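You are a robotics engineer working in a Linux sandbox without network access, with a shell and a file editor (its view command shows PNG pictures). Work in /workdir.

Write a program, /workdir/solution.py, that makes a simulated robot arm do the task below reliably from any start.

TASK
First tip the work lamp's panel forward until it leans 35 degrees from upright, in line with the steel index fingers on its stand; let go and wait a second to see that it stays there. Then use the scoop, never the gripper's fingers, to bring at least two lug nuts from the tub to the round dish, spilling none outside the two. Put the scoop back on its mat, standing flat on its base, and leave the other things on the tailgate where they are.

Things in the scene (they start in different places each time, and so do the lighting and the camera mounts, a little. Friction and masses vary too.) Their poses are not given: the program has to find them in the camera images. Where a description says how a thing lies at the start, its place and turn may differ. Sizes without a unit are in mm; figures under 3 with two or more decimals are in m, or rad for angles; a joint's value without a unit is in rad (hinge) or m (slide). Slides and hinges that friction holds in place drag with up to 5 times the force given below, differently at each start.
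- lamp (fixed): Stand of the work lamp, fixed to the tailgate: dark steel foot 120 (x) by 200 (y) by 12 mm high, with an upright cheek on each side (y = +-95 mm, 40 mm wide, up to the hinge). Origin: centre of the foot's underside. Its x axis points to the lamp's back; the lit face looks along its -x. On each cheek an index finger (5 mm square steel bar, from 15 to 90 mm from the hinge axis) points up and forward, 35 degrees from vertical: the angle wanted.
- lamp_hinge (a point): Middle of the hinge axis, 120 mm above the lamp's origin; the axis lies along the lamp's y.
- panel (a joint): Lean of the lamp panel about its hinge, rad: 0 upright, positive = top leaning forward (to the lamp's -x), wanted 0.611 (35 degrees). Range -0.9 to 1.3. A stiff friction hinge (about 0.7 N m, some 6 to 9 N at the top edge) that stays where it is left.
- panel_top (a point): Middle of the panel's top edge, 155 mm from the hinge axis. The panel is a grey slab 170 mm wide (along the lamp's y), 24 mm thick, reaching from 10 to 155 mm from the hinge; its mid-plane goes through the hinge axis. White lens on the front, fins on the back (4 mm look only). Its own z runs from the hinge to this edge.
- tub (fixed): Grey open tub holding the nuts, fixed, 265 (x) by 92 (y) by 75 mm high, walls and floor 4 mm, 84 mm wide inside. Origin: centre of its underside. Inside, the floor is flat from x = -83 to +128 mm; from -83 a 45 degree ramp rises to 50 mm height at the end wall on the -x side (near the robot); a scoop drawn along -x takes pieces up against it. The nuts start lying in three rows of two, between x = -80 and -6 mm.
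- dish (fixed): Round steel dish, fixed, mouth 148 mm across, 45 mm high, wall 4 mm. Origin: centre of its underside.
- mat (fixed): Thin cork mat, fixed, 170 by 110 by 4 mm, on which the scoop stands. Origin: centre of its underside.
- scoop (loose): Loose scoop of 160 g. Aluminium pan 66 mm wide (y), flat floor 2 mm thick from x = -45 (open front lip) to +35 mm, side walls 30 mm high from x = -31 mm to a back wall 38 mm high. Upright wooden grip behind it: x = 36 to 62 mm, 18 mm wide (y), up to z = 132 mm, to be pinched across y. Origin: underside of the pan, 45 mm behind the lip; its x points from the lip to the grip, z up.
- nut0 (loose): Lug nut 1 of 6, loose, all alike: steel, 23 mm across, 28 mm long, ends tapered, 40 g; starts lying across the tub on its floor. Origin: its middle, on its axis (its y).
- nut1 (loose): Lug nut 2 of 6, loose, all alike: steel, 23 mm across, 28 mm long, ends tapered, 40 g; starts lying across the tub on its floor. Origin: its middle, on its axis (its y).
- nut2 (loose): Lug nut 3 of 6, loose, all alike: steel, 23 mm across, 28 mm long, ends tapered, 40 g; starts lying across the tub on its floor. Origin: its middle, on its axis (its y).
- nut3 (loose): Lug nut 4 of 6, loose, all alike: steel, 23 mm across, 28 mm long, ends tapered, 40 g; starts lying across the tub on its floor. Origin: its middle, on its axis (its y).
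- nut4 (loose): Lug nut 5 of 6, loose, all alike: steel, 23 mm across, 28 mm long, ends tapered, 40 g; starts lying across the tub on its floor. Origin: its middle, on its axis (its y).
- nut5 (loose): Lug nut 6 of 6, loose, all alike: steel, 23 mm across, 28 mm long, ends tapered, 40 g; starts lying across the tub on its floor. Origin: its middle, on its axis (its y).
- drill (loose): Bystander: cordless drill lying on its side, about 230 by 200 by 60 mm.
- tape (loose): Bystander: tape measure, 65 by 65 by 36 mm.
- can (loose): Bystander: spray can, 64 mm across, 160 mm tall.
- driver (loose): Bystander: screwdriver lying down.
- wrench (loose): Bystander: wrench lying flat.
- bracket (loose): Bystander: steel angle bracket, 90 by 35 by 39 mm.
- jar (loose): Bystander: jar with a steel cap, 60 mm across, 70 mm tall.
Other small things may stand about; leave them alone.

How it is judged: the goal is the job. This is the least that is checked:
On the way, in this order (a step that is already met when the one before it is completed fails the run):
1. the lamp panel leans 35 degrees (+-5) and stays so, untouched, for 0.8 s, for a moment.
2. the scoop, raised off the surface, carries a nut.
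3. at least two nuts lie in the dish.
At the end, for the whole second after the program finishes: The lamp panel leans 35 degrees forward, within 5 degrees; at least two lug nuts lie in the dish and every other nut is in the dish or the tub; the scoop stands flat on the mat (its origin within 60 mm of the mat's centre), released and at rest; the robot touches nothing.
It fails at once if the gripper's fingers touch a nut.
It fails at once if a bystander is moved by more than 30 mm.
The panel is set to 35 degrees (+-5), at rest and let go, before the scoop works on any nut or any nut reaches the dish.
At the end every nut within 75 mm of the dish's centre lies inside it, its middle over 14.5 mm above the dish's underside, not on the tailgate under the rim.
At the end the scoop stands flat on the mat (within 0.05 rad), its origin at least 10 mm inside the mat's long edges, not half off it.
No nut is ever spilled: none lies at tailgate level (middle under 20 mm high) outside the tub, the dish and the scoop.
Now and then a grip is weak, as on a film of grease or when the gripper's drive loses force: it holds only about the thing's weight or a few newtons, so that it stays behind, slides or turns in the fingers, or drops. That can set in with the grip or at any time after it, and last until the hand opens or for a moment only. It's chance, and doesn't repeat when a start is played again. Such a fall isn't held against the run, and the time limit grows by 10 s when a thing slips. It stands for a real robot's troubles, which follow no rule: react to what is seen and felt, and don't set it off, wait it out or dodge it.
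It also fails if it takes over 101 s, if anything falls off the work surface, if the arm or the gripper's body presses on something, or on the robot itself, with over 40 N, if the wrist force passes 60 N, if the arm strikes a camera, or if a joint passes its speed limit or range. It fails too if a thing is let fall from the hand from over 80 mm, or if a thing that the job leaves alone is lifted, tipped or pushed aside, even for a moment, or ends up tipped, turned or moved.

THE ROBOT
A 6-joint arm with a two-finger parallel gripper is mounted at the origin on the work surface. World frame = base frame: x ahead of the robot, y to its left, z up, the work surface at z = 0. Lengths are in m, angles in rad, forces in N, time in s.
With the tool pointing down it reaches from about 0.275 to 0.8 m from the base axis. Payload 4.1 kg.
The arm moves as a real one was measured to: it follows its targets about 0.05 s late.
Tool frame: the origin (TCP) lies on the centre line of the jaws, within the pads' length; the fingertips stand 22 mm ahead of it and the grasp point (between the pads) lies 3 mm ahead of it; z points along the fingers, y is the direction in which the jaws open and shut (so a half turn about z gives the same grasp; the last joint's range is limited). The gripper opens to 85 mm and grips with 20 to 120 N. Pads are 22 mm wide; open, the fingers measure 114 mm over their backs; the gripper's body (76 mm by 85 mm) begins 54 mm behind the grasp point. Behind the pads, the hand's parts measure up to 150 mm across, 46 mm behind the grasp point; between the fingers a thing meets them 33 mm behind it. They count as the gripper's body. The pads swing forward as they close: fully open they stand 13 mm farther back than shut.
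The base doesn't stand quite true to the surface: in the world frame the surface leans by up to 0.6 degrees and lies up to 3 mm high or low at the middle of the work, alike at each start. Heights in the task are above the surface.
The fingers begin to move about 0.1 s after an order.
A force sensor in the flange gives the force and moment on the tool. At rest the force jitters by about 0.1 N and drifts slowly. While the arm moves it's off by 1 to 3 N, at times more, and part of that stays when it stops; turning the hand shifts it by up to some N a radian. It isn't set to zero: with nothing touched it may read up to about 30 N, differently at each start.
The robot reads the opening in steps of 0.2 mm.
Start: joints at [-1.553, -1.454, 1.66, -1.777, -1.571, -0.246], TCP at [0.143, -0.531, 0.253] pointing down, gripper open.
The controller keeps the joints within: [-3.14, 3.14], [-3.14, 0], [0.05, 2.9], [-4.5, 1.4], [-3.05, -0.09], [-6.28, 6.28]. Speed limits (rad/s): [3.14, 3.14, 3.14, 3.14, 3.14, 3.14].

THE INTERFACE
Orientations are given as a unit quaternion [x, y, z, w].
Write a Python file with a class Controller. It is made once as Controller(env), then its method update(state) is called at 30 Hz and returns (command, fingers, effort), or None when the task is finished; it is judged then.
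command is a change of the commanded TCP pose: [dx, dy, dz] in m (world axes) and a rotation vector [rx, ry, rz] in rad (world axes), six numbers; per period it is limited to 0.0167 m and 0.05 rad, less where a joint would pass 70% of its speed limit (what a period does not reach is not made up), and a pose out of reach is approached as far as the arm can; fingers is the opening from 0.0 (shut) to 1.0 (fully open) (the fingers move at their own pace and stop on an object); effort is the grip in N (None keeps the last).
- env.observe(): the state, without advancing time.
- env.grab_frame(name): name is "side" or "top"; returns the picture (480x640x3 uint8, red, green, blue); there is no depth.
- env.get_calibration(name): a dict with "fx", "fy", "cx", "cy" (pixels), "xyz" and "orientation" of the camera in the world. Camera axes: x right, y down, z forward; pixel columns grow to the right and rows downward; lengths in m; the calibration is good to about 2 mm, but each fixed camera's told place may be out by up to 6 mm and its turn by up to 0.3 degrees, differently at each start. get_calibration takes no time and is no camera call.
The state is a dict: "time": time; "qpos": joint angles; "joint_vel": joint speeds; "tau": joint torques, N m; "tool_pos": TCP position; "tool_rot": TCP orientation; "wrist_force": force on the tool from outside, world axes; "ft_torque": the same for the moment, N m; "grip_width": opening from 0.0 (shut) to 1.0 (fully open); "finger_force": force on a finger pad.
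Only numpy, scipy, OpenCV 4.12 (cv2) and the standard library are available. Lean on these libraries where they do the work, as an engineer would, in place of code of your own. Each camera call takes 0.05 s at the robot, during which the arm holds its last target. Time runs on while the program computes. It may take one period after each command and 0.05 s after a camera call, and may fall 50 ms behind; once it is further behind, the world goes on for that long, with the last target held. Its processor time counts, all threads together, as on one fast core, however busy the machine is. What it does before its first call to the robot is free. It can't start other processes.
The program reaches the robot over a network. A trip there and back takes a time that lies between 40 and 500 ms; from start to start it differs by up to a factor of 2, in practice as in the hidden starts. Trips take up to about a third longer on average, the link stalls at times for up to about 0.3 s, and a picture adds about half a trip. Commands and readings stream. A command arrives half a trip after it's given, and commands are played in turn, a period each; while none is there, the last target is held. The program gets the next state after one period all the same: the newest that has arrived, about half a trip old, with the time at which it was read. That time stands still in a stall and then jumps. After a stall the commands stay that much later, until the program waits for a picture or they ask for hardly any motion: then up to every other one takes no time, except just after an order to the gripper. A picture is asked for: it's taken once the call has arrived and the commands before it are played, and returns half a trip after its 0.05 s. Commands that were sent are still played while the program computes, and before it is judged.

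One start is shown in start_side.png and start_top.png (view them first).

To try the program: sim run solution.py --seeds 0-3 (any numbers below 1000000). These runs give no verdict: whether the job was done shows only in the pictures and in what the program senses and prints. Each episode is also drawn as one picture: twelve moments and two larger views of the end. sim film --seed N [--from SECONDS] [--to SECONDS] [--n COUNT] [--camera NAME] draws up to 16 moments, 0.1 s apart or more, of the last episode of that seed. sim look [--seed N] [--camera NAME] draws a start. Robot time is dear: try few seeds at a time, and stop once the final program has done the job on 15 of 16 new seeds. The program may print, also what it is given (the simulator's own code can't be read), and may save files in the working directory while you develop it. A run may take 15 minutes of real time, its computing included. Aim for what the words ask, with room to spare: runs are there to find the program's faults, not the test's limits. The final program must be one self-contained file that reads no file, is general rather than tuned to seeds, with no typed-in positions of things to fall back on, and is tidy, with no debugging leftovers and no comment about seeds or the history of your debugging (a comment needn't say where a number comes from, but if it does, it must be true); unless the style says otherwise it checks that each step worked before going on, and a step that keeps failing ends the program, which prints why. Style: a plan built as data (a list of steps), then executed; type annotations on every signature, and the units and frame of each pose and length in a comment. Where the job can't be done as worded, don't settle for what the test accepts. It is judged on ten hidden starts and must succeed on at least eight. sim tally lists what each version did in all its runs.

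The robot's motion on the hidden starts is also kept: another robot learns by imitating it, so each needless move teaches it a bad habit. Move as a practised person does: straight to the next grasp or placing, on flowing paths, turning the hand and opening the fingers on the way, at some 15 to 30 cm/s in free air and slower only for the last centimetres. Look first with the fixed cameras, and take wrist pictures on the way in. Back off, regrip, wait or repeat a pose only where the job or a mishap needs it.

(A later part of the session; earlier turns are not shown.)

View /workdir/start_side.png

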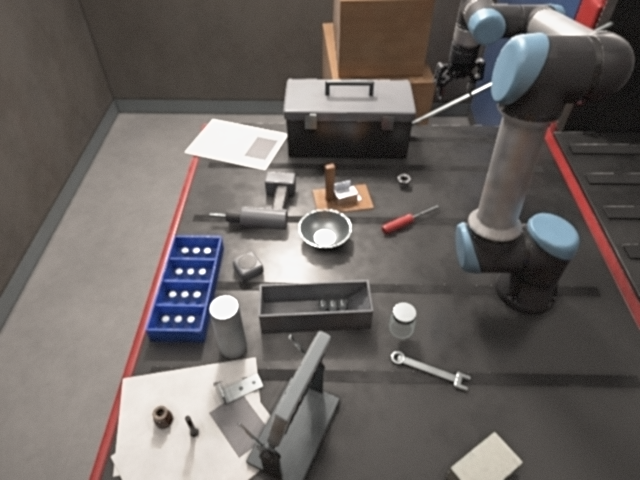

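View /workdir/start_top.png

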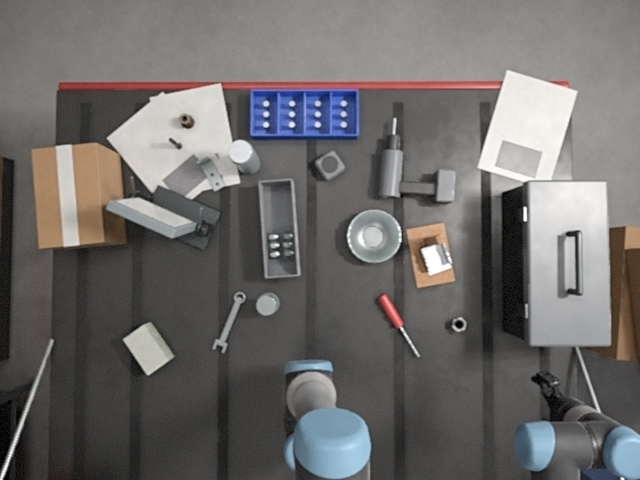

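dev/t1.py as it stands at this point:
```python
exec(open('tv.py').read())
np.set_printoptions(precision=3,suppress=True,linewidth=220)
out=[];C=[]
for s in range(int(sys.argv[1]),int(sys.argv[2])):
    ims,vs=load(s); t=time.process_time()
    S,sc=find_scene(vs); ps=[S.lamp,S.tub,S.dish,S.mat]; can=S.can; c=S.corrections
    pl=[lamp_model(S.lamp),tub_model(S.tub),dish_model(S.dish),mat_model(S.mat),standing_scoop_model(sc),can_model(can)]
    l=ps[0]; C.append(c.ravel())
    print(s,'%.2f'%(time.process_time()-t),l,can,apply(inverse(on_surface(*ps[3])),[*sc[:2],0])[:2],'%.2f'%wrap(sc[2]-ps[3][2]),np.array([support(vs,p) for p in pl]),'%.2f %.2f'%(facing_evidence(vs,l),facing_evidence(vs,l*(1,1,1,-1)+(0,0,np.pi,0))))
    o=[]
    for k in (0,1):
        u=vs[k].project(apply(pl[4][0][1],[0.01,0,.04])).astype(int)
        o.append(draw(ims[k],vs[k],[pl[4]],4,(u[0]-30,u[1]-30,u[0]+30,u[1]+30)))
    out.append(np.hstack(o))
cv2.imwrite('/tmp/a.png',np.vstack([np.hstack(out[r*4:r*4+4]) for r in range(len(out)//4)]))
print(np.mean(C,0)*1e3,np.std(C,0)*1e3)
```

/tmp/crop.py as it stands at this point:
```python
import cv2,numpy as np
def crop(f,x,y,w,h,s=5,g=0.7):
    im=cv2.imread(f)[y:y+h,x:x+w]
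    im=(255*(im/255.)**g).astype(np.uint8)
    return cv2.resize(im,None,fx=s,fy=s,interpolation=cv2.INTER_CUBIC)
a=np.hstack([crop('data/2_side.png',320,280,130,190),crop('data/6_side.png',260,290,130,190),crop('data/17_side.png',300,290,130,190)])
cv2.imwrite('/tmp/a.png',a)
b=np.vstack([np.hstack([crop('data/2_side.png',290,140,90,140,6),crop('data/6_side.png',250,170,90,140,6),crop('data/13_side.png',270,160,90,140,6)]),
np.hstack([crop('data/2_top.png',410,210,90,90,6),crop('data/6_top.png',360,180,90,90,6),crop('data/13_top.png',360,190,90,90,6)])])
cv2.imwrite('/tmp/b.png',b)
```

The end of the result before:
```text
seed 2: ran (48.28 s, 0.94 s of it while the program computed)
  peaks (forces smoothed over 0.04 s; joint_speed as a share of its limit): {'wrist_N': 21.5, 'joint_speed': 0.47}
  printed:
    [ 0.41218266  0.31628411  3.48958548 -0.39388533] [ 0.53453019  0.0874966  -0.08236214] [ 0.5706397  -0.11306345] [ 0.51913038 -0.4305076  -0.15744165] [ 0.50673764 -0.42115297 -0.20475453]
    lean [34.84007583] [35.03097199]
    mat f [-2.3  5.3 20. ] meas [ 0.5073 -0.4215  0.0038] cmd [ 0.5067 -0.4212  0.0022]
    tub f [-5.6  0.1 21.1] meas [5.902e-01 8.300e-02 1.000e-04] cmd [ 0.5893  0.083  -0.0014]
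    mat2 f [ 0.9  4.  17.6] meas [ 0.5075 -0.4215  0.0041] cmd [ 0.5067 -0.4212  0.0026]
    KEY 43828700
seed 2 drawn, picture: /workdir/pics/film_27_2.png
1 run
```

View /workdir/pics/film_27_2.png

```bash
cd /workdir/dev; cat > an.py <<'E'
exec(open('tv.py').read())
import pickle
np.set_printoptions(precision=2,suppress=True,linewidth=220)
log,pics,sc,sp,held=pickle.load(open(f'../data/x{sys.argv[1]}.pk','rb'))
f0=log[0][1]['wrist_force'];t0=log[0][1]['ft_torque']
for i,(tag,st,T) in enumerate(log):
    if tag in sys.argv[2].split(',') and i%int(sys.argv[3])==0:
        print(tag,'%.2f'%st['time'],T[:3,3]*1e3,(st['tool_pos']-T[:3,3])*1e3,st['wrist_force']-f0,st['ft_torque']-t0,'%.1f %.1f'%(st['grip_width']*85,st['finger_force']))
o=[]
for tag,n,im,c,T,st in pics:
    if tag=='start':continue
    v=View(im,c,sc['corrections'][int(n=='side')]); pl=[(SCOOP,T@held)]
    u=np.clip(v.project(apply(T@held,[0,0,.04])).astype(int),70,(570,410))
    if len(sys.argv)>4: pl=[]
    o.append(draw(im[...,::-1].copy(),v,[pl] if pl else [],3,(u[0]-70,u[1]-70,u[0]+70,u[1]+70)))
o+=[o[0]*0]*(-len(o)%4)
cv2.imwrite('/tmp/a.png',np.vstack([np.hstack(o[i:i+4]) for i in range(0,len(o),4)]))
E
python3 an.py 43828700 push,close,lift,mat,tub,scoop,carry,pour 4
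```

View /tmp/a.png

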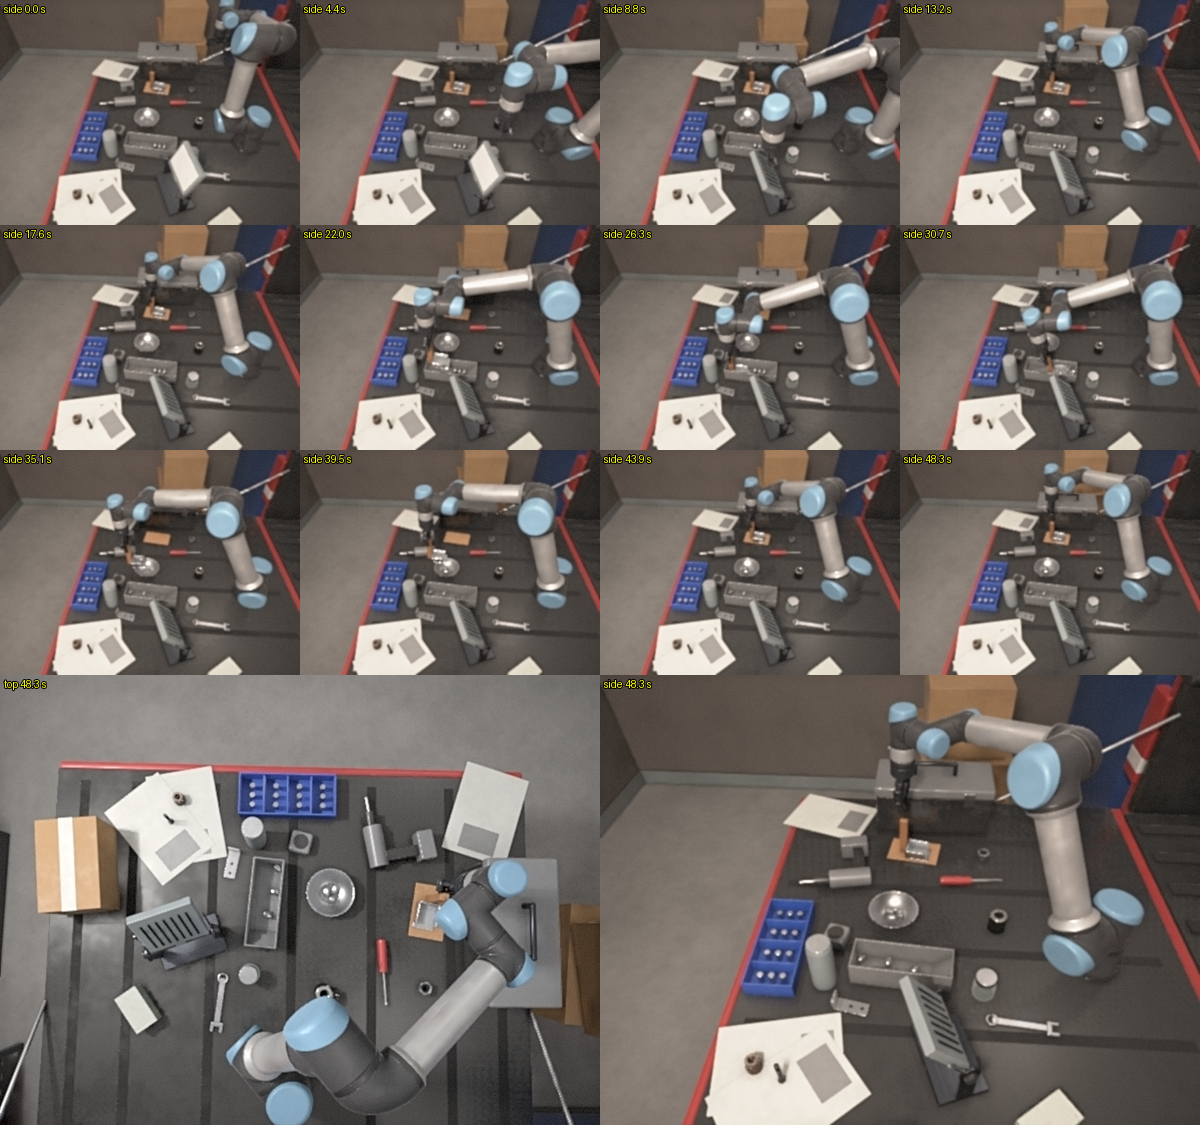

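```text
push 5.40 [321.64 283.44 260.53] [-0.26 -0.1  -0.04] [-1.42  2.77  0.31] [ 0.09  0.16 -0.05] 0.0 0.0
push 5.54 [323.49 284.11 260.54] [-1.88 -0.68 -0.01] [-1.87  2.79  0.29] [ 0.09  0.16 -0.06] 0.0 0.0
push 5.67 [328.74 286.02 260.82] [-5.47 -1.98 -0.31] [-1.52  2.51  0.08] [ 0.08  0.19 -0.05] 0.0 0.0
push 5.81 [336.46 288.82 262.17] [-8.57 -3.08 -1.47] [-14.74  -2.91  11.05] [-1.36  3.55 -0.07] -0.0 7.3
push 5.94 [344.66 291.79 264.95] [-9.42 -3.29 -2.42] [-15.17  -2.61  13.6 ] [-1.25  3.52 -0.06] -0.0 7.3
push 6.07 [352.86 294.76 268.16] [-9.86 -3.42 -3.19] [-13.4   -1.52  12.1 ] [-0.97  3.03 -0.06] -0.0 6.2
push 6.21 [361.19 297.79 271.03] [-9.42 -3.27 -2.7 ] [-11.06  -0.7    8.58] [-0.75  2.57 -0.06] -0.0 5.1
push 6.34 [369.67 300.86 273.35] [-9.59 -3.34 -2.35] [-9.45  0.55  4.76] [-0.57  2.18 -0.06] -0.0 4.2
push 6.47 [378.27 303.98 275.14] [-9.75 -3.42 -2.  ] [-8.27  0.84  1.75] [-0.45  1.95 -0.06] -0.0 3.7
push 6.61 [386.95 307.13 276.38] [-9.9  -3.48 -1.63] [-7.78  0.55 -2.13] [-0.4   1.8  -0.05] -0.0 3.3
push 6.73 [395.68 310.3  277.08] [-10.58  -3.73  -1.35] [-6.84  1.04 -4.49] [-0.37  1.83 -0.06] -0.0 3.2
push 6.88 [404.44 313.47 277.19] [-10.17  -3.59  -0.85] [-7.6   0.32 -4.64] [-0.52  1.98 -0.05] -0.0 3.3
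push 7.01 [413.18 316.65 276.68] [-10.18  -3.6   -0.25] [-7.62  0.19 -4.9 ] [-0.58  2.01 -0.06] 0.0 3.2
push 7.14 [421.87 319.8  275.53] [-10.1   -3.59   0.48] [-6.91  0.35 -4.01] [-0.64  2.02 -0.05] 0.0 3.1
push 7.27 [430.46 322.91 273.75] [-10.52  -3.76   1.3 ] [-8.23 -0.36 -3.27] [-0.68  2.01 -0.07] 0.0 3.0
push 7.40 [438.92 325.98 271.34] [-10.35  -3.7    2.06] [-8.34 -0.14 -3.32] [-0.71  2.04 -0.07] 0.0 3.0
push 7.54 [447.2  328.99 268.32] [-9.6  -3.45  2.63] [-8.18 -0.36 -2.91] [-0.74  2.01 -0.07] 0.0 2.9
push 7.67 [455.07 331.84 264.83] [-9.15 -3.3   3.22] [-7.61 -0.9  -2.15] [-0.76  1.99 -0.06] 0.0 2.8
push 7.81 [461.4  334.14 261.63] [-7.53 -2.73  2.97] [-8.35 -0.67 -1.72] [-0.76  1.94 -0.07] 0.0 2.8
push 7.94 [464.6  335.3  259.91] [-4.22 -1.54  1.45] [-7.64 -0.58 -1.35] [-0.73  1.89 -0.07] 0.0 2.7
push 8.07 [465.35 335.57 259.49] [-1.48 -0.54  0.01] [-7.71  0.08 -0.36] [-0.72  1.87 -0.07] 0.0 2.6
close 13.70 [ 554.71 -431.12  119.  ] [-0.05  0.03  0.15] [ 0.1   1.98 -0.24] [ 0.09  0.1  -0.03] 50.1 0.0
close 13.84 [ 554.71 -431.12  119.  ] [-0.01  0.   -0.03] [ 0.2  2.3 -0.1] [ 0.09  0.1  -0.04] 50.1 0.0
close 13.97 [ 554.71 -431.12  119.  ] [-0.   -0.    0.01] [ 0.31  2.02 -0.41] [ 0.09  0.09 -0.03] 33.0 0.0
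close 14.11 [ 554.71 -431.12  119.  ] [ 0.08 -0.12  0.24] [0.97 2.   1.39] [ 0.03  0.14 -0.05] 16.6 97.2
close 14.24 [ 554.71 -431.12  119.  ] [ 0.06 -0.11  0.25] [0.41 2.27 1.81] [-0.02  0.13 -0.03] 16.6 97.2
close 14.38 [ 554.71 -431.12  119.  ] [ 0.06 -0.11  0.24] [0.31 1.99 1.95] [-0.02  0.13 -0.03] 16.6 97.2
close 14.51 [ 554.71 -431.12  119.  ] [ 0.07 -0.12  0.24] [0.35 2.26 1.71] [-0.02  0.14 -0.04] 16.6 97.2
lift 14.82 [ 554.71 -431.12  119.01] [ 0.07 -0.1   0.22] [0.29 2.02 1.76] [-0.01  0.13 -0.02] 16.6 97.2
lift 14.97 [ 554.71 -431.12  119.35] [ 0.06 -0.1  -0.1 ] [0.44 1.73 1.62] [-0.03  0.12 -0.03] 16.6 97.2
lift 15.11 [ 554.71 -431.12  121.11] [-0.03 -0.02 -1.73] [-0.13  2.39 -1.73] [ 0.04  0.07 -0.04] 16.6 97.2
lift 15.24 [ 554.71 -431.12  124.29] [-0.09  0.08 -3.6 ] [-0.21  2.22 -2.  ] [ 0.08  0.05 -0.04] 16.6 97.3
lift 15.38 [ 554.71 -431.12  126.44] [-0.07  0.07 -2.65] [-0.25  2.64 -1.71] [ 0.08  0.06 -0.04] 16.6 97.3
lift 15.51 [ 554.71 -431.12  126.97] [-0.04  0.04 -0.8 ] [-0.46  2.65 -1.3 ] [ 0.07  0.05 -0.05] 16.6 97.3
mat 15.64 [ 554.71 -431.12  127.  ] [-0.03  0.04 -0.18] [-0.38  2.24 -1.42] [ 0.07  0.05 -0.04] 16.6 97.3
mat 15.78 [ 554.71 -431.12  127.  ] [-0.05  0.07 -0.21] [-0.12  2.34 -2.06] [ 0.08  0.06 -0.05] 16.6 97.3
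mat 15.90 [ 554.71 -431.12  127.  ] [-0.06  0.06 -0.2 ] [-0.18  2.46 -1.9 ] [ 0.08  0.05 -0.04] 16.6 97.3
mat 16.03 [ 554.71 -431.12  127.  ] [-0.06  0.07 -0.21] [-0.33  2.24 -1.65] [ 0.08  0.05 -0.04] 16.6 97.3
mat 16.17 [ 554.71 -431.12  126.99] [-0.05  0.07 -0.18] [-0.28  2.24 -1.66] [ 0.08  0.05 -0.04] 16.6 97.3
mat 16.31 [ 554.71 -431.12  126.88] [-0.06  0.06 -0.09] [-0.41  2.34 -1.48] [ 0.07  0.05 -0.04] 16.6 97.3
mat 16.44 [ 554.71 -431.12  126.48] [-0.05  0.06  0.21] [-0.26  2.32 -1.97] [ 0.07  0.05 -0.03] 16.6 97.3
mat 16.57 [ 554.71 -431.12  125.79] [-0.06  0.06  0.53] [-0.12  2.29 -1.45] [ 0.08  0.05 -0.05] 16.6 97.3
mat 16.71 [ 554.71 -431.12  125.  ] [-0.05  0.06  0.65] [-0.26  2.14 -1.76] [ 0.08  0.06 -0.04] 16.6 97.3
mat 16.79 [ 554.71 -431.12  124.2 ] [-0.06  0.06  0.96] [-0.09  1.88 -1.9 ] [ 0.08  0.06 -0.04] 16.6 97.3
mat 16.98 [ 554.71 -431.12  123.4 ] [-0.08  0.07  0.94] [-0.21  1.82 -1.73] [ 0.08  0.05 -0.04] 16.6 97.3
mat 17.10 [ 554.71 -431.12  122.6 ] [-0.04  0.07  1.43] [-0.18  2.26 -1.75] [ 0.07  0.06 -0.04] 16.6 97.3
mat 17.24 [ 554.71 -431.12  121.8 ] [-0.06  0.06  1.36] [-0.39  2.04 -1.75] [ 0.07  0.05 -0.04] 16.6 97.3
mat 17.38 [ 554.71 -431.12  121.  ] [-0.06  0.06  1.35] [-0.44  2.35 -1.54] [ 0.08  0.05 -0.05] 16.6 97.3
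mat 17.51 [ 554.71 -431.12  120.2 ] [-0.06  0.07  1.36] [ 0.01  1.99 -1.98] [ 0.08  0.05 -0.04] 16.6 97.3
mat 17.64 [ 554.71 -431.12  119.4 ] [-0.06  0.07  1.35] [-0.36  1.89 -1.72] [ 0.07  0.05 -0.04] 16.6 97.3
mat 17.77 [ 554.71 -431.12  118.6 ] [-0.05  0.07  1.35] [-0.2   1.83 -1.7 ] [ 0.08  0.06 -0.04] 16.6 97.3
mat 17.91 [ 554.71 -431.12  117.8 ] [-0.    0.05  1.46] [-0.24  2.87  1.95] [ 0.31  0.11 -0.07] 16.6 97.5
mat 18.04 [ 554.71 -431.12  117.2 ] [0.17 0.   1.88] [-1.32  4.42  8.56] [ 0.93  0.57 -0.09] 16.6 98.6
mat 18.18 [ 554.71 -431.12  117.2 ] [ 0.31 -0.07  1.74] [-2.04  6.3  15.71] [ 1.56  1.07 -0.11] 16.6 99.5
mat 18.31 [ 554.71 -431.12  117.2 ] [ 0.41 -0.09  1.68] [-2.74  7.78 18.92] [ 1.87  1.37 -0.13] 16.6 99.9
mat 18.43 [ 554.71 -431.12  117.23] [ 0.39 -0.1   1.65] [-2.8   7.48 18.49] [ 1.84  1.35 -0.13] 16.6 99.9
mat 18.57 [ 554.71 -431.12  118.61] [ 0.39 -0.09  0.3 ] [-2.86  7.45 17.6 ] [ 1.78  1.32 -0.12] 16.6 99.9
mat 18.70 [ 554.71 -431.12  126.5 ] [ 0.16 -0.04 -7.26] [-0.89  2.73  2.62] [ 0.32  0.47 -0.08] 16.6 97.7
mat 18.84 [ 554.71 -431.12  145.28] [ -0.19   0.2  -20.12] [ 0.64  2.25 -3.4 ] [ 0.08  0.05 -0.03] 16.6 97.3
mat 18.97 [ 554.71 -431.12  170.57] [ -0.17   0.17 -29.01] [ 0.03  2.85 -3.23] [ 0.08  0.05 -0.04] 16.6 97.3
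mat 18.97 [ 554.71 -431.12  197.2 ] [ -0.17   0.17 -55.64] [ 0.03  2.85 -3.23] [ 0.08  0.05 -0.04] 16.6 97.3
mat 19.23 [ 554.71 -431.12  223.87] [ -0.21   0.23 -58.76] [ 0.04  1.83 -7.59] [ 0.09  0.04 -0.04] 16.6 97.3
mat 19.38 [ 554.74 -430.96  250.43] [ -0.09  -0.08 -59.16] [-0.14  2.82 -2.79] [ 0.07  0.04 -0.04] 16.6 97.3
mat 19.51 [ 555.25 -427.83  275.  ] [ -0.56  -3.25 -56.73] [-0.03  1.59 -2.61] [ 0.08  0.06 -0.04] 16.6 97.3
mat 19.64 [ 557.67 -413.14  291.86] [ -2.93 -17.83 -46.96] [ 0.41  1.33 -2.62] [ 0.07  0.05 -0.04] 16.6 97.3
mat 19.77 [ 562.7  -382.53  298.09] [ -7.67 -46.49 -27.87] [ 0.16  1.11 -1.16] [-0.02  0.07 -0.03] 16.6 97.3
mat 19.91 [ 569.03 -343.95  298.99] [-12.14 -73.67  -9.83] [-1.21  0.6  -1.67] [-0.11  0.09 -0.04] 16.6 97.3
mat 20.04 [ 575.58 -304.02  299.  ] [-14.13 -85.97  -1.67] [-0.54  1.31 -1.05] [-0.03  0.08 -0.04] 16.6 97.3
mat 20.17 [ 582.13 -264.09  299.  ] [-14.85 -90.49  -0.21] [-0.1   1.42 -1.66] [ 0.06  0.05 -0.04] 16.6 97.3
mat 20.31 [ 588.67 -224.15  299.  ] [-14.43 -87.94  -0.15] [ 0.54  1.52 -1.29] [ 0.09  0.05 -0.04] 16.6 97.3
mat 20.44 [ 595.21 -184.21  299.  ] [-14.42 -87.93  -0.15] [-0.07  2.3  -0.98] [ 0.09  0.05 -0.04] 16.6 97.4
mat 20.57 [ 601.74 -144.27  299.  ] [-14.41 -87.92  -0.15] [-0.74  2.01 -3.21] [ 0.09  0.06 -0.04] 16.6 97.4
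mat 20.71 [ 608.27 -104.33  299.  ] [-14.4  -87.93  -0.14] [ 0.93  3.05 -2.27] [ 0.09  0.05 -0.04] 16.6 97.4
mat 20.84 [614.8  -64.39 299.  ] [-14.39 -87.94  -0.16] [-0.68  1.59 -1.9 ] [ 0.08  0.07 -0.05] 16.6 97.4
mat 20.98 [621.32 -24.45 299.  ] [-14.38 -87.95  -0.15] [ 0.56  1.72 -1.28] [ 0.09  0.06 -0.04] 16.6 97.4
mat 21.11 [627.77  15.09 298.61] [-14.32 -87.56   0.25] [-0.75  2.38 -1.13] [ 0.08  0.06 -0.04] 16.6 97.4
mat 21.24 [633.49  50.15 293.71] [-13.51 -82.69   5.14] [-1.13  3.57 -2.23] [ 0.09  0.06 -0.04] 16.6 97.4
mat 21.38 [636.98  71.62 275.35] [-10.5  -64.42  23.26] [-0.58  3.   -1.54] [ 0.11  0.06 -0.05] 16.6 97.4
mat 21.51 [638.06  78.23 244.99] [ -5.58 -34.44  50.4 ] [ 0.45  3.1  -0.86] [ 0.22  0.05 -0.05] 16.6 97.4
mat 21.63 [638.18  78.94 220.08] [ -1.75 -11.25  61.82] [-1.1   3.85 -0.43] [ 0.31  0.04 -0.05] 16.6 97.4
mat 21.77 [638.18  78.94 210.46] [-0.21 -1.04 40.99] [-0.62  2.31 -1.37] [ 0.18  0.05 -0.05] 16.6 97.4
mat 21.91 [638.18  78.94 209.02] [-0.27  0.12 14.58] [-0.03  1.83 -2.11] [ 0.1   0.05 -0.04] 16.6 97.4
mat 22.52 [638.18  78.94 208.87] [-0.07 -0.01 -0.05] [-0.31  2.24 -1.46] [ 0.09  0.06 -0.04] 16.6 97.4
mat 22.66 [638.18  78.94 207.36] [-0.06 -0.01  1.3 ] [-0.16  2.46 -1.47] [ 0.08  0.06 -0.04] 16.6 97.4
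mat 22.79 [638.18  78.94 202.03] [-0.03  0.    5.4 ] [-0.69  2.   -0.82] [ 0.07  0.06 -0.04] 16.6 97.4
mat 22.93 [638.18  78.94 192.87] [-0.03 -0.    9.61] [-0.42  2.13 -1.32] [ 0.08  0.07 -0.03] 16.6 97.4
mat 23.06 [638.18  78.94 182.33] [-0.04  0.   11.21] [-0.63  2.02 -1.5 ] [ 0.08  0.06 -0.05] 16.6 97.4
mat 23.19 [638.18  78.94 171.67] [-0.07  0.01 11.34] [-0.03  1.91 -1.47] [ 0.09  0.07 -0.05] 16.6 97.4
mat 23.32 [638.18  78.94 161.  ] [-0.08  0.   11.31] [-0.32  2.4  -1.83] [ 0.09  0.06 -0.04] 16.6 97.4
mat 23.46 [638.18  78.94 150.34] [-0.09  0.01 11.31] [-0.33  2.21 -1.19] [ 0.09  0.06 -0.04] 16.6 97.4
mat 23.59 [638.18  78.94 140.03] [-0.09  0.01 10.94] [ 0.52  2.47 -1.03] [ 0.09  0.06 -0.04] 16.6 97.4
mat 23.73 [638.18  78.94 131.83] [-0.1   0.01  8.78] [-0.44  2.   -1.61] [ 0.09  0.07 -0.04] 16.6 97.4
mat 23.86 [638.18  78.94 127.89] [-0.16 -0.    4.21] [ 0.02  2.19 -1.55] [ 0.09  0.07 -0.04] 16.6 97.4
mat 23.99 [638.18  78.94 127.04] [-0.17  0.01  0.71] [-0.53  2.4  -2.16] [ 0.09  0.06 -0.05] 16.6 97.4
tub 24.11 [638.18  78.94 127.  ] [-0.13 -0.   -0.16] [-0.13  2.76 -1.28] [ 0.08  0.07 -0.05] 16.6 97.4
tub 24.24 [638.18  78.94 127.  ] [-0.1  0.  -0.2] [-0.19  2.58 -1.45] [ 0.08  0.06 -0.04] 16.6 97.4
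tub 24.39 [638.18  78.94 127.  ] [-0.1   0.   -0.19] [-0.12  2.32 -1.61] [ 0.09  0.07 -0.04] 16.6 97.4
tub 24.52 [638.18  78.94 127.  ] [-0.09 -0.   -0.19] [-0.28  2.38 -1.43] [ 0.08  0.06 -0.04] 16.6 97.4
tub 24.66 [638.18  78.94 126.99] [-0.09  0.01 -0.16] [-0.19  2.4  -1.16] [ 0.08  0.06 -0.03] 16.6 97.4
tub 24.79 [638.18  78.94 126.88] [-0.1   0.01 -0.07] [-0.1   2.28 -1.25] [ 0.08  0.06 -0.04] 16.6 97.4
tub 24.93 [638.18  78.94 126.48] [-0.09  0.01  0.24] [-0.03  2.39 -1.19] [ 0.09  0.07 -0.04] 16.6 97.4
tub 25.05 [638.18  78.94 125.79] [-0.09  0.    0.6 ] [-0.27  2.14 -1.64] [ 0.08  0.07 -0.03] 16.6 97.4
tub 25.18 [638.18  78.94 125.  ] [-0.1   0.01  0.8 ] [ 0.05  2.53 -1.81] [ 0.08  0.06 -0.04] 16.6 97.4
tub 25.32 [638.18  78.94 124.2 ] [-0.08  0.01  1.35] [-0.18  2.4  -1.92] [ 0.09  0.06 -0.04] 16.6 97.4
tub 25.46 [638.18  78.94 123.4 ] [-0.1  -0.    1.33] [-0.39  2.25 -1.61] [ 0.08  0.06 -0.04] 16.6 97.4
tub 25.59 [638.18  78.94 122.6 ] [-0.1  -0.    1.32] [-0.67  2.17 -1.39] [ 0.09  0.08 -0.04] 16.6 97.4
tub 25.73 [638.18  78.94 121.8 ] [-0.09  0.    1.33] [-0.57  2.3  -1.56] [ 0.09  0.06 -0.05] 16.6 97.4
tub 25.86 [638.18  78.94 121.  ] [-0.09 -0.    1.33] [-0.11  2.07 -1.72] [ 0.08  0.06 -0.04] 16.6 97.4
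tub 25.99 [638.18  78.94 120.2 ] [-0.1  -0.    1.33] [-0.05  1.97 -1.67] [ 0.09  0.08 -0.04] 16.6 97.4
tub 26.12 [638.18  78.94 119.4 ] [-0.1   0.    1.34] [-0.26  1.91 -1.66] [ 0.09  0.07 -0.04] 16.6 97.4
tub 26.25 [638.18  78.94 118.6 ] [-0.1  -0.    1.38] [-0.46  1.96 -1.48] [ 0.09  0.07 -0.04] 16.6 97.4
tub 26.37 [638.18  78.94 117.8 ] [-0.1   0.    1.49] [-0.52  2.04 -2.11] [ 0.08  0.06 -0.05] 16.6 97.4
tub 26.37 [638.18  78.94 117.  ] [-0.1   0.    2.29] [-0.52  2.04 -2.11] [ 0.08  0.06 -0.05] 16.6 97.4
tub 26.65 [638.18  78.94 116.2 ] [-0.1  -0.    1.47] [-0.5   1.7  -1.58] [ 0.11  0.05 -0.05] 16.6 97.4
tub 26.79 [638.18  78.94 115.4 ] [-0.09  0.02  1.44] [-0.72  1.72 -1.37] [ 0.09  0.06 -0.04] 16.6 97.4
tub 26.92 [638.18  78.94 114.6 ] [-0.1  -0.    1.48] [-0.75  1.9  -1.49] [ 0.08  0.06 -0.04] 16.6 97.4
tub 27.06 [638.18  78.94 113.8 ] [0.03 0.01 1.67] [-1.61  2.48  4.66] [ 0.13  0.53 -0.06] 16.6 98.0
tub 27.19 [638.18  78.94 113.6 ] [ 0.22 -0.    1.74] [-4.08  2.36 12.65] [ 0.16  1.48 -0.05] 16.6 99.0
tub 27.32 [638.18  78.94 113.6 ] [0.41 0.01 1.64] [-7.14  2.33 21.37] [ 0.2   2.38 -0.06] 16.6 99.9
tub 27.46 [638.18  78.94 113.6 ] [0.52 0.01 1.65] [-5.86  2.54 19.83] [ 0.19  2.   -0.06] 16.6 100.0
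scoop 27.59 [638.18  78.94 113.63] [0.52 0.01 1.62] [-5.95  2.53 19.83] [ 0.19  1.99 -0.06] 16.6 100.0
scoop 27.73 [638.    78.96 113.94] [0.69 0.01 1.33] [-5.82  2.47 19.36] [ 0.19  1.94 -0.06] 16.6 100.0
scoop 27.85 [636.6   79.07 114.71] [ 1.92 -0.1   0.61] [-3.64  2.55 15.02] [ 0.19  1.28 -0.06] 16.6 99.7
scoop 27.99 [632.57  79.4  115.38] [ 4.65 -0.39  0.11] [1.46 2.63 4.89] [-0.06 -0.2  -0.02] 16.6 98.2
scoop 28.12 [626.52  79.9  115.59] [ 6.88 -0.62 -0.07] [0.3  2.08 0.04] [ 0.03 -0.04 -0.03] 16.6 97.6
scoop 28.26 [619.91  80.45 115.6 ] [ 7.09 -0.62 -0.1 ] [ 0.3   1.98 -1.17] [ 0.07  0.03 -0.04] 16.6 97.4
scoop 28.36 [613.26  81.   115.6 ] [ 8.77 -0.74 -0.1 ] [-0.07  2.15 -0.96] [ 0.07  0.05 -0.03] 16.6 97.3
scoop 28.52 [606.62  81.55 115.6 ] [ 9.63 -0.77 -0.08] [ 1.46  2.07 -1.02] [ 0.06 -0.19 -0.04] 16.6 97.3
scoop 28.66 [599.97  82.09 115.6 ] [10.49 -0.89 -0.11] [ 1.29  1.6  -1.38] [ 0.03 -0.21 -0.03] 16.6 97.3
scoop 28.79 [593.33  82.64 115.6 ] [10.41 -0.87 -0.14] [ 0.32  2.61 -1.2 ] [ 0.08  0.03 -0.04] 16.6 97.3
scoop 28.93 [586.69  83.19 115.6 ] [10.42 -0.88 -0.15] [-0.05  2.89 -2.43] [ 0.06 -0.06 -0.03] 16.6 97.3
scoop 29.06 [580.04  83.74 115.6 ] [10.48 -0.89 -0.11] [ 0.86  1.61 -2.6 ] [ 0.01 -0.3  -0.  ] 16.6 97.3
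scoop 29.19 [573.4   84.29 115.6 ] [10.45 -0.88 -0.13] [ 0.49  1.52 -2.18] [ 0.03 -0.22 -0.02] 16.6 97.3
scoop 29.32 [566.76  84.84 115.6 ] [10.47 -0.9  -0.12] [ 1.02  2.02 -3.36] [-0.02 -0.31 -0.02] 16.6 97.3
scoop 29.46 [560.46  85.36 115.65] [10.07 -0.86 -0.23] [ 0.62  1.96 -2.78] [ 0.02 -0.23 -0.02] 16.6 97.3
scoop 29.59 [555.79  85.74 115.96] [ 8.21 -0.72 -0.47] [ 0.64  1.71 -2.3 ] [-0.05 -0.22 -0.01] 16.6 97.4
scoop 29.73 [553.81  85.91 116.63] [ 4.33 -0.39 -1.05] [ 0.41  2.26 -3.04] [-0.08 -0.45 -0.01] 16.6 97.3
scoop 29.86 [553.37  85.94 117.46] [ 1.2  -0.17 -1.41] [ 0.27  1.02 -4.16] [-0.25 -0.47  0.04] 16.6 97.3
scoop 29.99 [553.17  85.96 118.23] [ 0.3  -0.09 -1.4 ] [ 0.43  0.82 -3.79] [-0.19 -0.48  0.03] 16.6 97.3
scoop 30.12 [552.87  85.98 118.89] [ 0.35 -0.05 -1.3 ] [ 0.57  1.63 -4.23] [-0.06 -0.53  0.  ] 16.6 97.3
scoop 30.26 [552.47  86.02 119.47] [ 0.52 -0.07 -1.18] [ 0.5   2.23 -4.22] [-0.01 -0.59 -0.03] 16.6 97.3
scoop 30.39 [552.03  86.05 120.37] [ 0.65 -0.07 -1.43] [ 0.56  2.37 -4.06] [ 0.   -0.68 -0.03] 16.6 97.3
scoop 30.52 [551.86  86.07 123.34] [ 0.44 -0.05 -3.83] [ 0.92  2.08 -4.35] [-0.04 -0.93 -0.03] 16.6 97.3
scoop 30.63 [552.27  86.03 129.99] [-0.31 -0.02 -9.38] [ 0.08  1.76 -4.8 ] [-0.09 -0.97 -0.  ] 16.6 97.4
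scoop 30.63 [553.08  85.97 138.95] [ -1.11   0.05 -18.34] [ 0.08  1.76 -4.8 ] [-0.09 -0.97 -0.  ] 16.6 97.4
scoop 30.93 [553.96  85.89 148.41] [ -1.65   0.09 -20.44] [ 1.13  1.65 -3.92] [-0.06 -1.11 -0.03] 16.6 97.5
scoop 31.06 [554.83  85.82 157.88] [ -2.44   0.19 -25.18] [ 0.98  2.16 -4.23] [-0.01 -0.92 -0.02] 16.6 97.5
scoop 31.19 [555.69  85.75 167.34] [ -2.36   0.19 -25.2 ] [-0.48  2.01 -3.5 ] [ 0.04 -0.6  -0.04] 16.6 97.6
scoop 31.32 [556.54  85.68 176.78] [ -2.33   0.18 -25.14] [ 0.33  1.55 -3.9 ] [ 0.07 -0.71 -0.04] 16.6 108.3
scoop 31.46 [557.34  85.61 185.78] [ -2.25   0.18 -24.69] [-0.06  1.8  -3.77] [ 0.04 -0.65 -0.03] 16.6 108.3
scoop 31.58 [557.93  85.56 192.56] [ -2.04   0.17 -22.61] [-0.24  1.55 -3.71] [ 0.04 -0.67 -0.04] 16.6 108.3
scoop 31.73 [558.19  85.54 195.52] [ -1.39   0.11 -15.59] [-0.29  2.3  -3.12] [ 0.04 -0.69 -0.03] 16.6 108.3
scoop 31.85 [558.23  85.54 196.07] [-0.7   0.05 -8.13] [ 0.19  2.57 -3.74] [ 0.03 -0.71 -0.04] 16.6 108.3
carry 32.48 [558.29  85.46 196.08] [-0.09  0.08 -0.2 ] [-0.04  2.46 -3.6 ] [ 0.03 -0.74 -0.03] 16.6 108.3
carry 32.67 [559.25  83.98 196.05] [-1.01  1.45 -0.18] [-0.07  2.52 -3.93] [ 0.04 -0.73 -0.04] 16.6 108.3
carry 32.81 [563.55  77.36 195.93] [-4.48  6.83 -0.04] [-0.33  2.97 -4.03] [ 0.11 -0.69 -0.06] 16.6 108.3
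carry 32.94 [572.16  64.12 195.67] [-9.14 14.05  0.13] [-0.85  2.66 -3.72] [ 0.15 -0.66 -0.08] 16.6 108.3
carry 33.07 [582.76  47.82 195.36] [-12.04  18.55   0.19] [-0.99  2.31 -3.73] [ 0.08 -0.7  -0.05] 16.6 108.3
carry 33.20 [593.67  31.05 195.04] [-12.47  19.17   0.2 ] [ 0.29  2.11 -4.15] [ 0.03 -0.73 -0.04] 16.6 108.3
carry 33.33 [604.57  14.29 194.72] [-12.46  19.13   0.17] [-0.47  3.05 -3.65] [ 0.03 -0.75 -0.03] 16.6 108.3
carry 33.48 [615.47  -2.47 194.4 ] [-11.77  18.07   0.14] [-0.22  2.32 -2.72] [ 0.03 -0.74 -0.05] 16.6 108.3
carry 33.60 [626.37 -19.24 194.08] [-12.46  19.13   0.14] [-0.27  2.7  -3.25] [ 0.02 -0.73 -0.03] 16.6 108.3
carry 33.74 [637.27 -36.   193.76] [-11.77  18.08   0.13] [-0.99  1.93 -3.66] [ 0.02 -0.74 -0.04] 16.6 108.3
carry 33.87 [648.17 -52.77 193.44] [-12.46  19.13   0.14] [-1.08  2.51 -3.66] [ 0.03 -0.74 -0.04] 16.6 108.3
carry 34.01 [659.08 -69.53 193.11] [-11.77  18.08   0.11] [-0.36  2.36 -3.25] [ 0.02 -0.74 -0.04] 16.6 108.3
carry 34.14 [669.97 -86.29 192.79] [-11.76  18.08   0.11] [-0.25  2.63 -2.53] [ 0.02 -0.74 -0.04] 16.6 108.3
carry 34.27 [ 680.38 -102.51  192.37] [-11.95  18.59   0.22] [ 1.14  2.2  -3.43] [ 0.02 -0.75 -0.03] 16.6 108.3
carry 34.39 [ 687.73 -115.4   191.33] [-9.36 16.05  0.85] [-0.51  2.51 -3.48] [ 0.   -0.76 -0.02] 16.6 108.3
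carry 34.47 [ 688.71 -121.45  188.95] [-5.14 13.69  2.79] [ 0.48  2.04 -3.73] [-0.03 -0.79 -0.01] 16.6 108.3
carry 34.67 [ 684.73 -122.42  185.38] [3.96 4.2  4.86] [-0.06  4.43 -3.45] [ 0.3  -0.63 -0.13] 16.6 108.4
carry 34.81 [ 679.13 -122.02  181.23] [ 8.83 -0.1   6.24] [ 0.75  1.72 -2.89] [-0.03 -0.63 -0.02] 16.6 108.4
carry 34.93 [ 673.22 -121.53  176.82] [10.28 -0.88  7.24] [-0.39  2.38 -3.15] [ 0.04 -0.47 -0.04] 16.6 108.4
carry 35.07 [ 668.01 -121.1   172.85] [ 9.69 -0.77  7.06] [-0.35  2.21 -3.67] [ 0.06 -0.3  -0.04] 16.6 108.4
carry 35.21 [ 665.12 -120.86  170.62] [ 6.3  -0.48  4.66] [-0.04  2.47 -3.27] [ 0.06 -0.14 -0.04] 16.6 108.4
carry 35.34 [ 664.38 -120.8   170.04] [ 2.29 -0.12  1.67] [-0.54  1.89 -3.29] [ 0.08 -0.01 -0.03] 16.6 108.4
pour 35.48 [ 664.31 -120.8   170.  ] [0.2  0.03 0.07] [-0.79  2.38 -3.02] [ 0.08  0.03 -0.05] 16.6 108.4
pour 35.61 [ 663.98 -120.77  170.1 ] [ 0.2   0.02 -0.36] [-0.14  1.92 -2.87] [ 0.08  0.01 -0.05] 16.6 108.4
pour 35.74 [ 662.02 -120.61  170.6 ] [ 2.08 -0.14 -0.9 ] [-0.16  2.5  -3.06] [ 0.07 -0.   -0.04] 16.6 108.4
pour 35.88 [ 657.22 -120.21  171.63] [ 5.93 -0.47 -1.69] [ 0.4   2.5  -2.84] [ 0.08 -0.01 -0.04] 16.6 108.4
pour 36.01 [ 650.46 -119.65  172.59] [ 9.26 -0.75 -1.86] [ 0.52  2.47 -2.6 ] [ 0.09  0.08 -0.05] 16.6 108.4
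pour 36.14 [ 643.02 -119.04  173.11] [10.6  -0.85 -1.28] [-0.73  2.9  -3.01] [ 0.1   0.24 -0.05] 16.6 108.4
pour 36.27 [ 635.36 -118.41  173.61] [10.96 -0.87 -1.02] [-1.06  3.1  -3.02] [ 0.11  0.43 -0.05] 16.6 108.4
pour 36.41 [ 627.72 -117.78  175.11] [10.99 -0.87 -2.1 ] [-0.26  1.78 -3.34] [ 0.13  0.54 -0.05] 16.6 108.4
pour 36.54 [ 620.14 -117.15  177.58] [10.89 -0.85 -3.65] [-0.34  2.14 -1.4 ] [ 0.14  0.66 -0.04] 16.6 108.4
pour 36.66 [ 612.47 -116.52  180.  ] [11.92 -0.93 -4.2 ] [-0.61  2.6  -1.37] [ 0.16  0.8  -0.04] 16.6 110.8
pour 36.81 [ 604.72 -115.88  181.84] [11.14 -0.9  -3.1 ] [-0.51  2.67 -1.07] [ 0.15  0.96 -0.06] 16.6 113.3
pour 36.94 [ 597.83 -115.31  183.44] [10.31 -0.83 -2.56] [-0.83  2.54 -1.34] [ 0.16  1.11 -0.05] 16.6 114.6
pour 37.06 [ 594.37 -115.02  186.12] [ 7.13 -0.56 -3.87] [-0.43  3.42 -1.51] [ 0.18  1.23 -0.05] 16.6 114.5
pour 37.21 [ 595.39 -115.11  190.73] [-0.22  0.07 -6.43] [-1.88  2.3  -2.16] [ 0.2   1.39 -0.06] 16.6 114.5
pour 37.34 [ 598.5  -115.36  196.3 ] [-4.2   0.35 -8.26] [-1.4   3.11 -1.41] [ 0.2   1.42 -0.06] 16.6 114.5
pour 37.48 [ 602.27 -115.67  202.13] [-5.44  0.46 -8.75] [-1.22  2.14 -1.38] [ 0.19  1.38 -0.06] 16.6 114.5
pour 37.59 [ 607.92 -116.14  208.49] [ -8.05   0.68 -10.08] [-1.1   1.72 -0.99] [ 0.19  1.37 -0.05] 16.6 114.5
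pour 37.59 [ 617.05 -116.89  215.23] [-17.18   1.44 -16.82] [-1.1   1.72 -0.99] [ 0.19  1.37 -0.05] 16.6 114.5
pour 37.88 [ 628.32 -117.83  220.84] [-22.07   1.87 -14.06] [-3.51  2.19 -1.57] [ 0.18  1.57 -0.09] 16.6 114.5
pour 38.01 [ 639.63 -118.76  224.46] [-26.86   2.2  -12.64] [-1.42  2.03 -0.26] [ 0.17  1.29 -0.07] 16.6 114.4
pour 38.14 [ 650.05 -119.62  226.09] [-26.36   2.14  -7.51] [-1.22  2.66 -1.45] [ 0.15  1.05 -0.06] 16.6 114.4
pour 38.27 [ 658.39 -120.31  226.  ] [-23.13   1.91  -2.78] [-2.21  1.75 -1.75] [ 0.15  0.79 -0.07] 16.6 114.4
pour 38.40 [ 662.93 -120.68  225.32] [-17.44   1.45   0.23] [-0.35  1.85 -1.12] [ 0.12  0.54 -0.06] 16.6 114.4
pour 38.54 [ 664.2  -120.79  225.03] [-8.65  0.71  1.12] [-0.18  3.2  -1.79] [ 0.1   0.24 -0.06] 16.6 114.4
pour 38.67 [ 664.32 -120.8   225.  ] [-2.55  0.21  0.37] [-0.17  2.16 -1.69] [ 0.08  0.04 -0.06] 16.6 114.4
```

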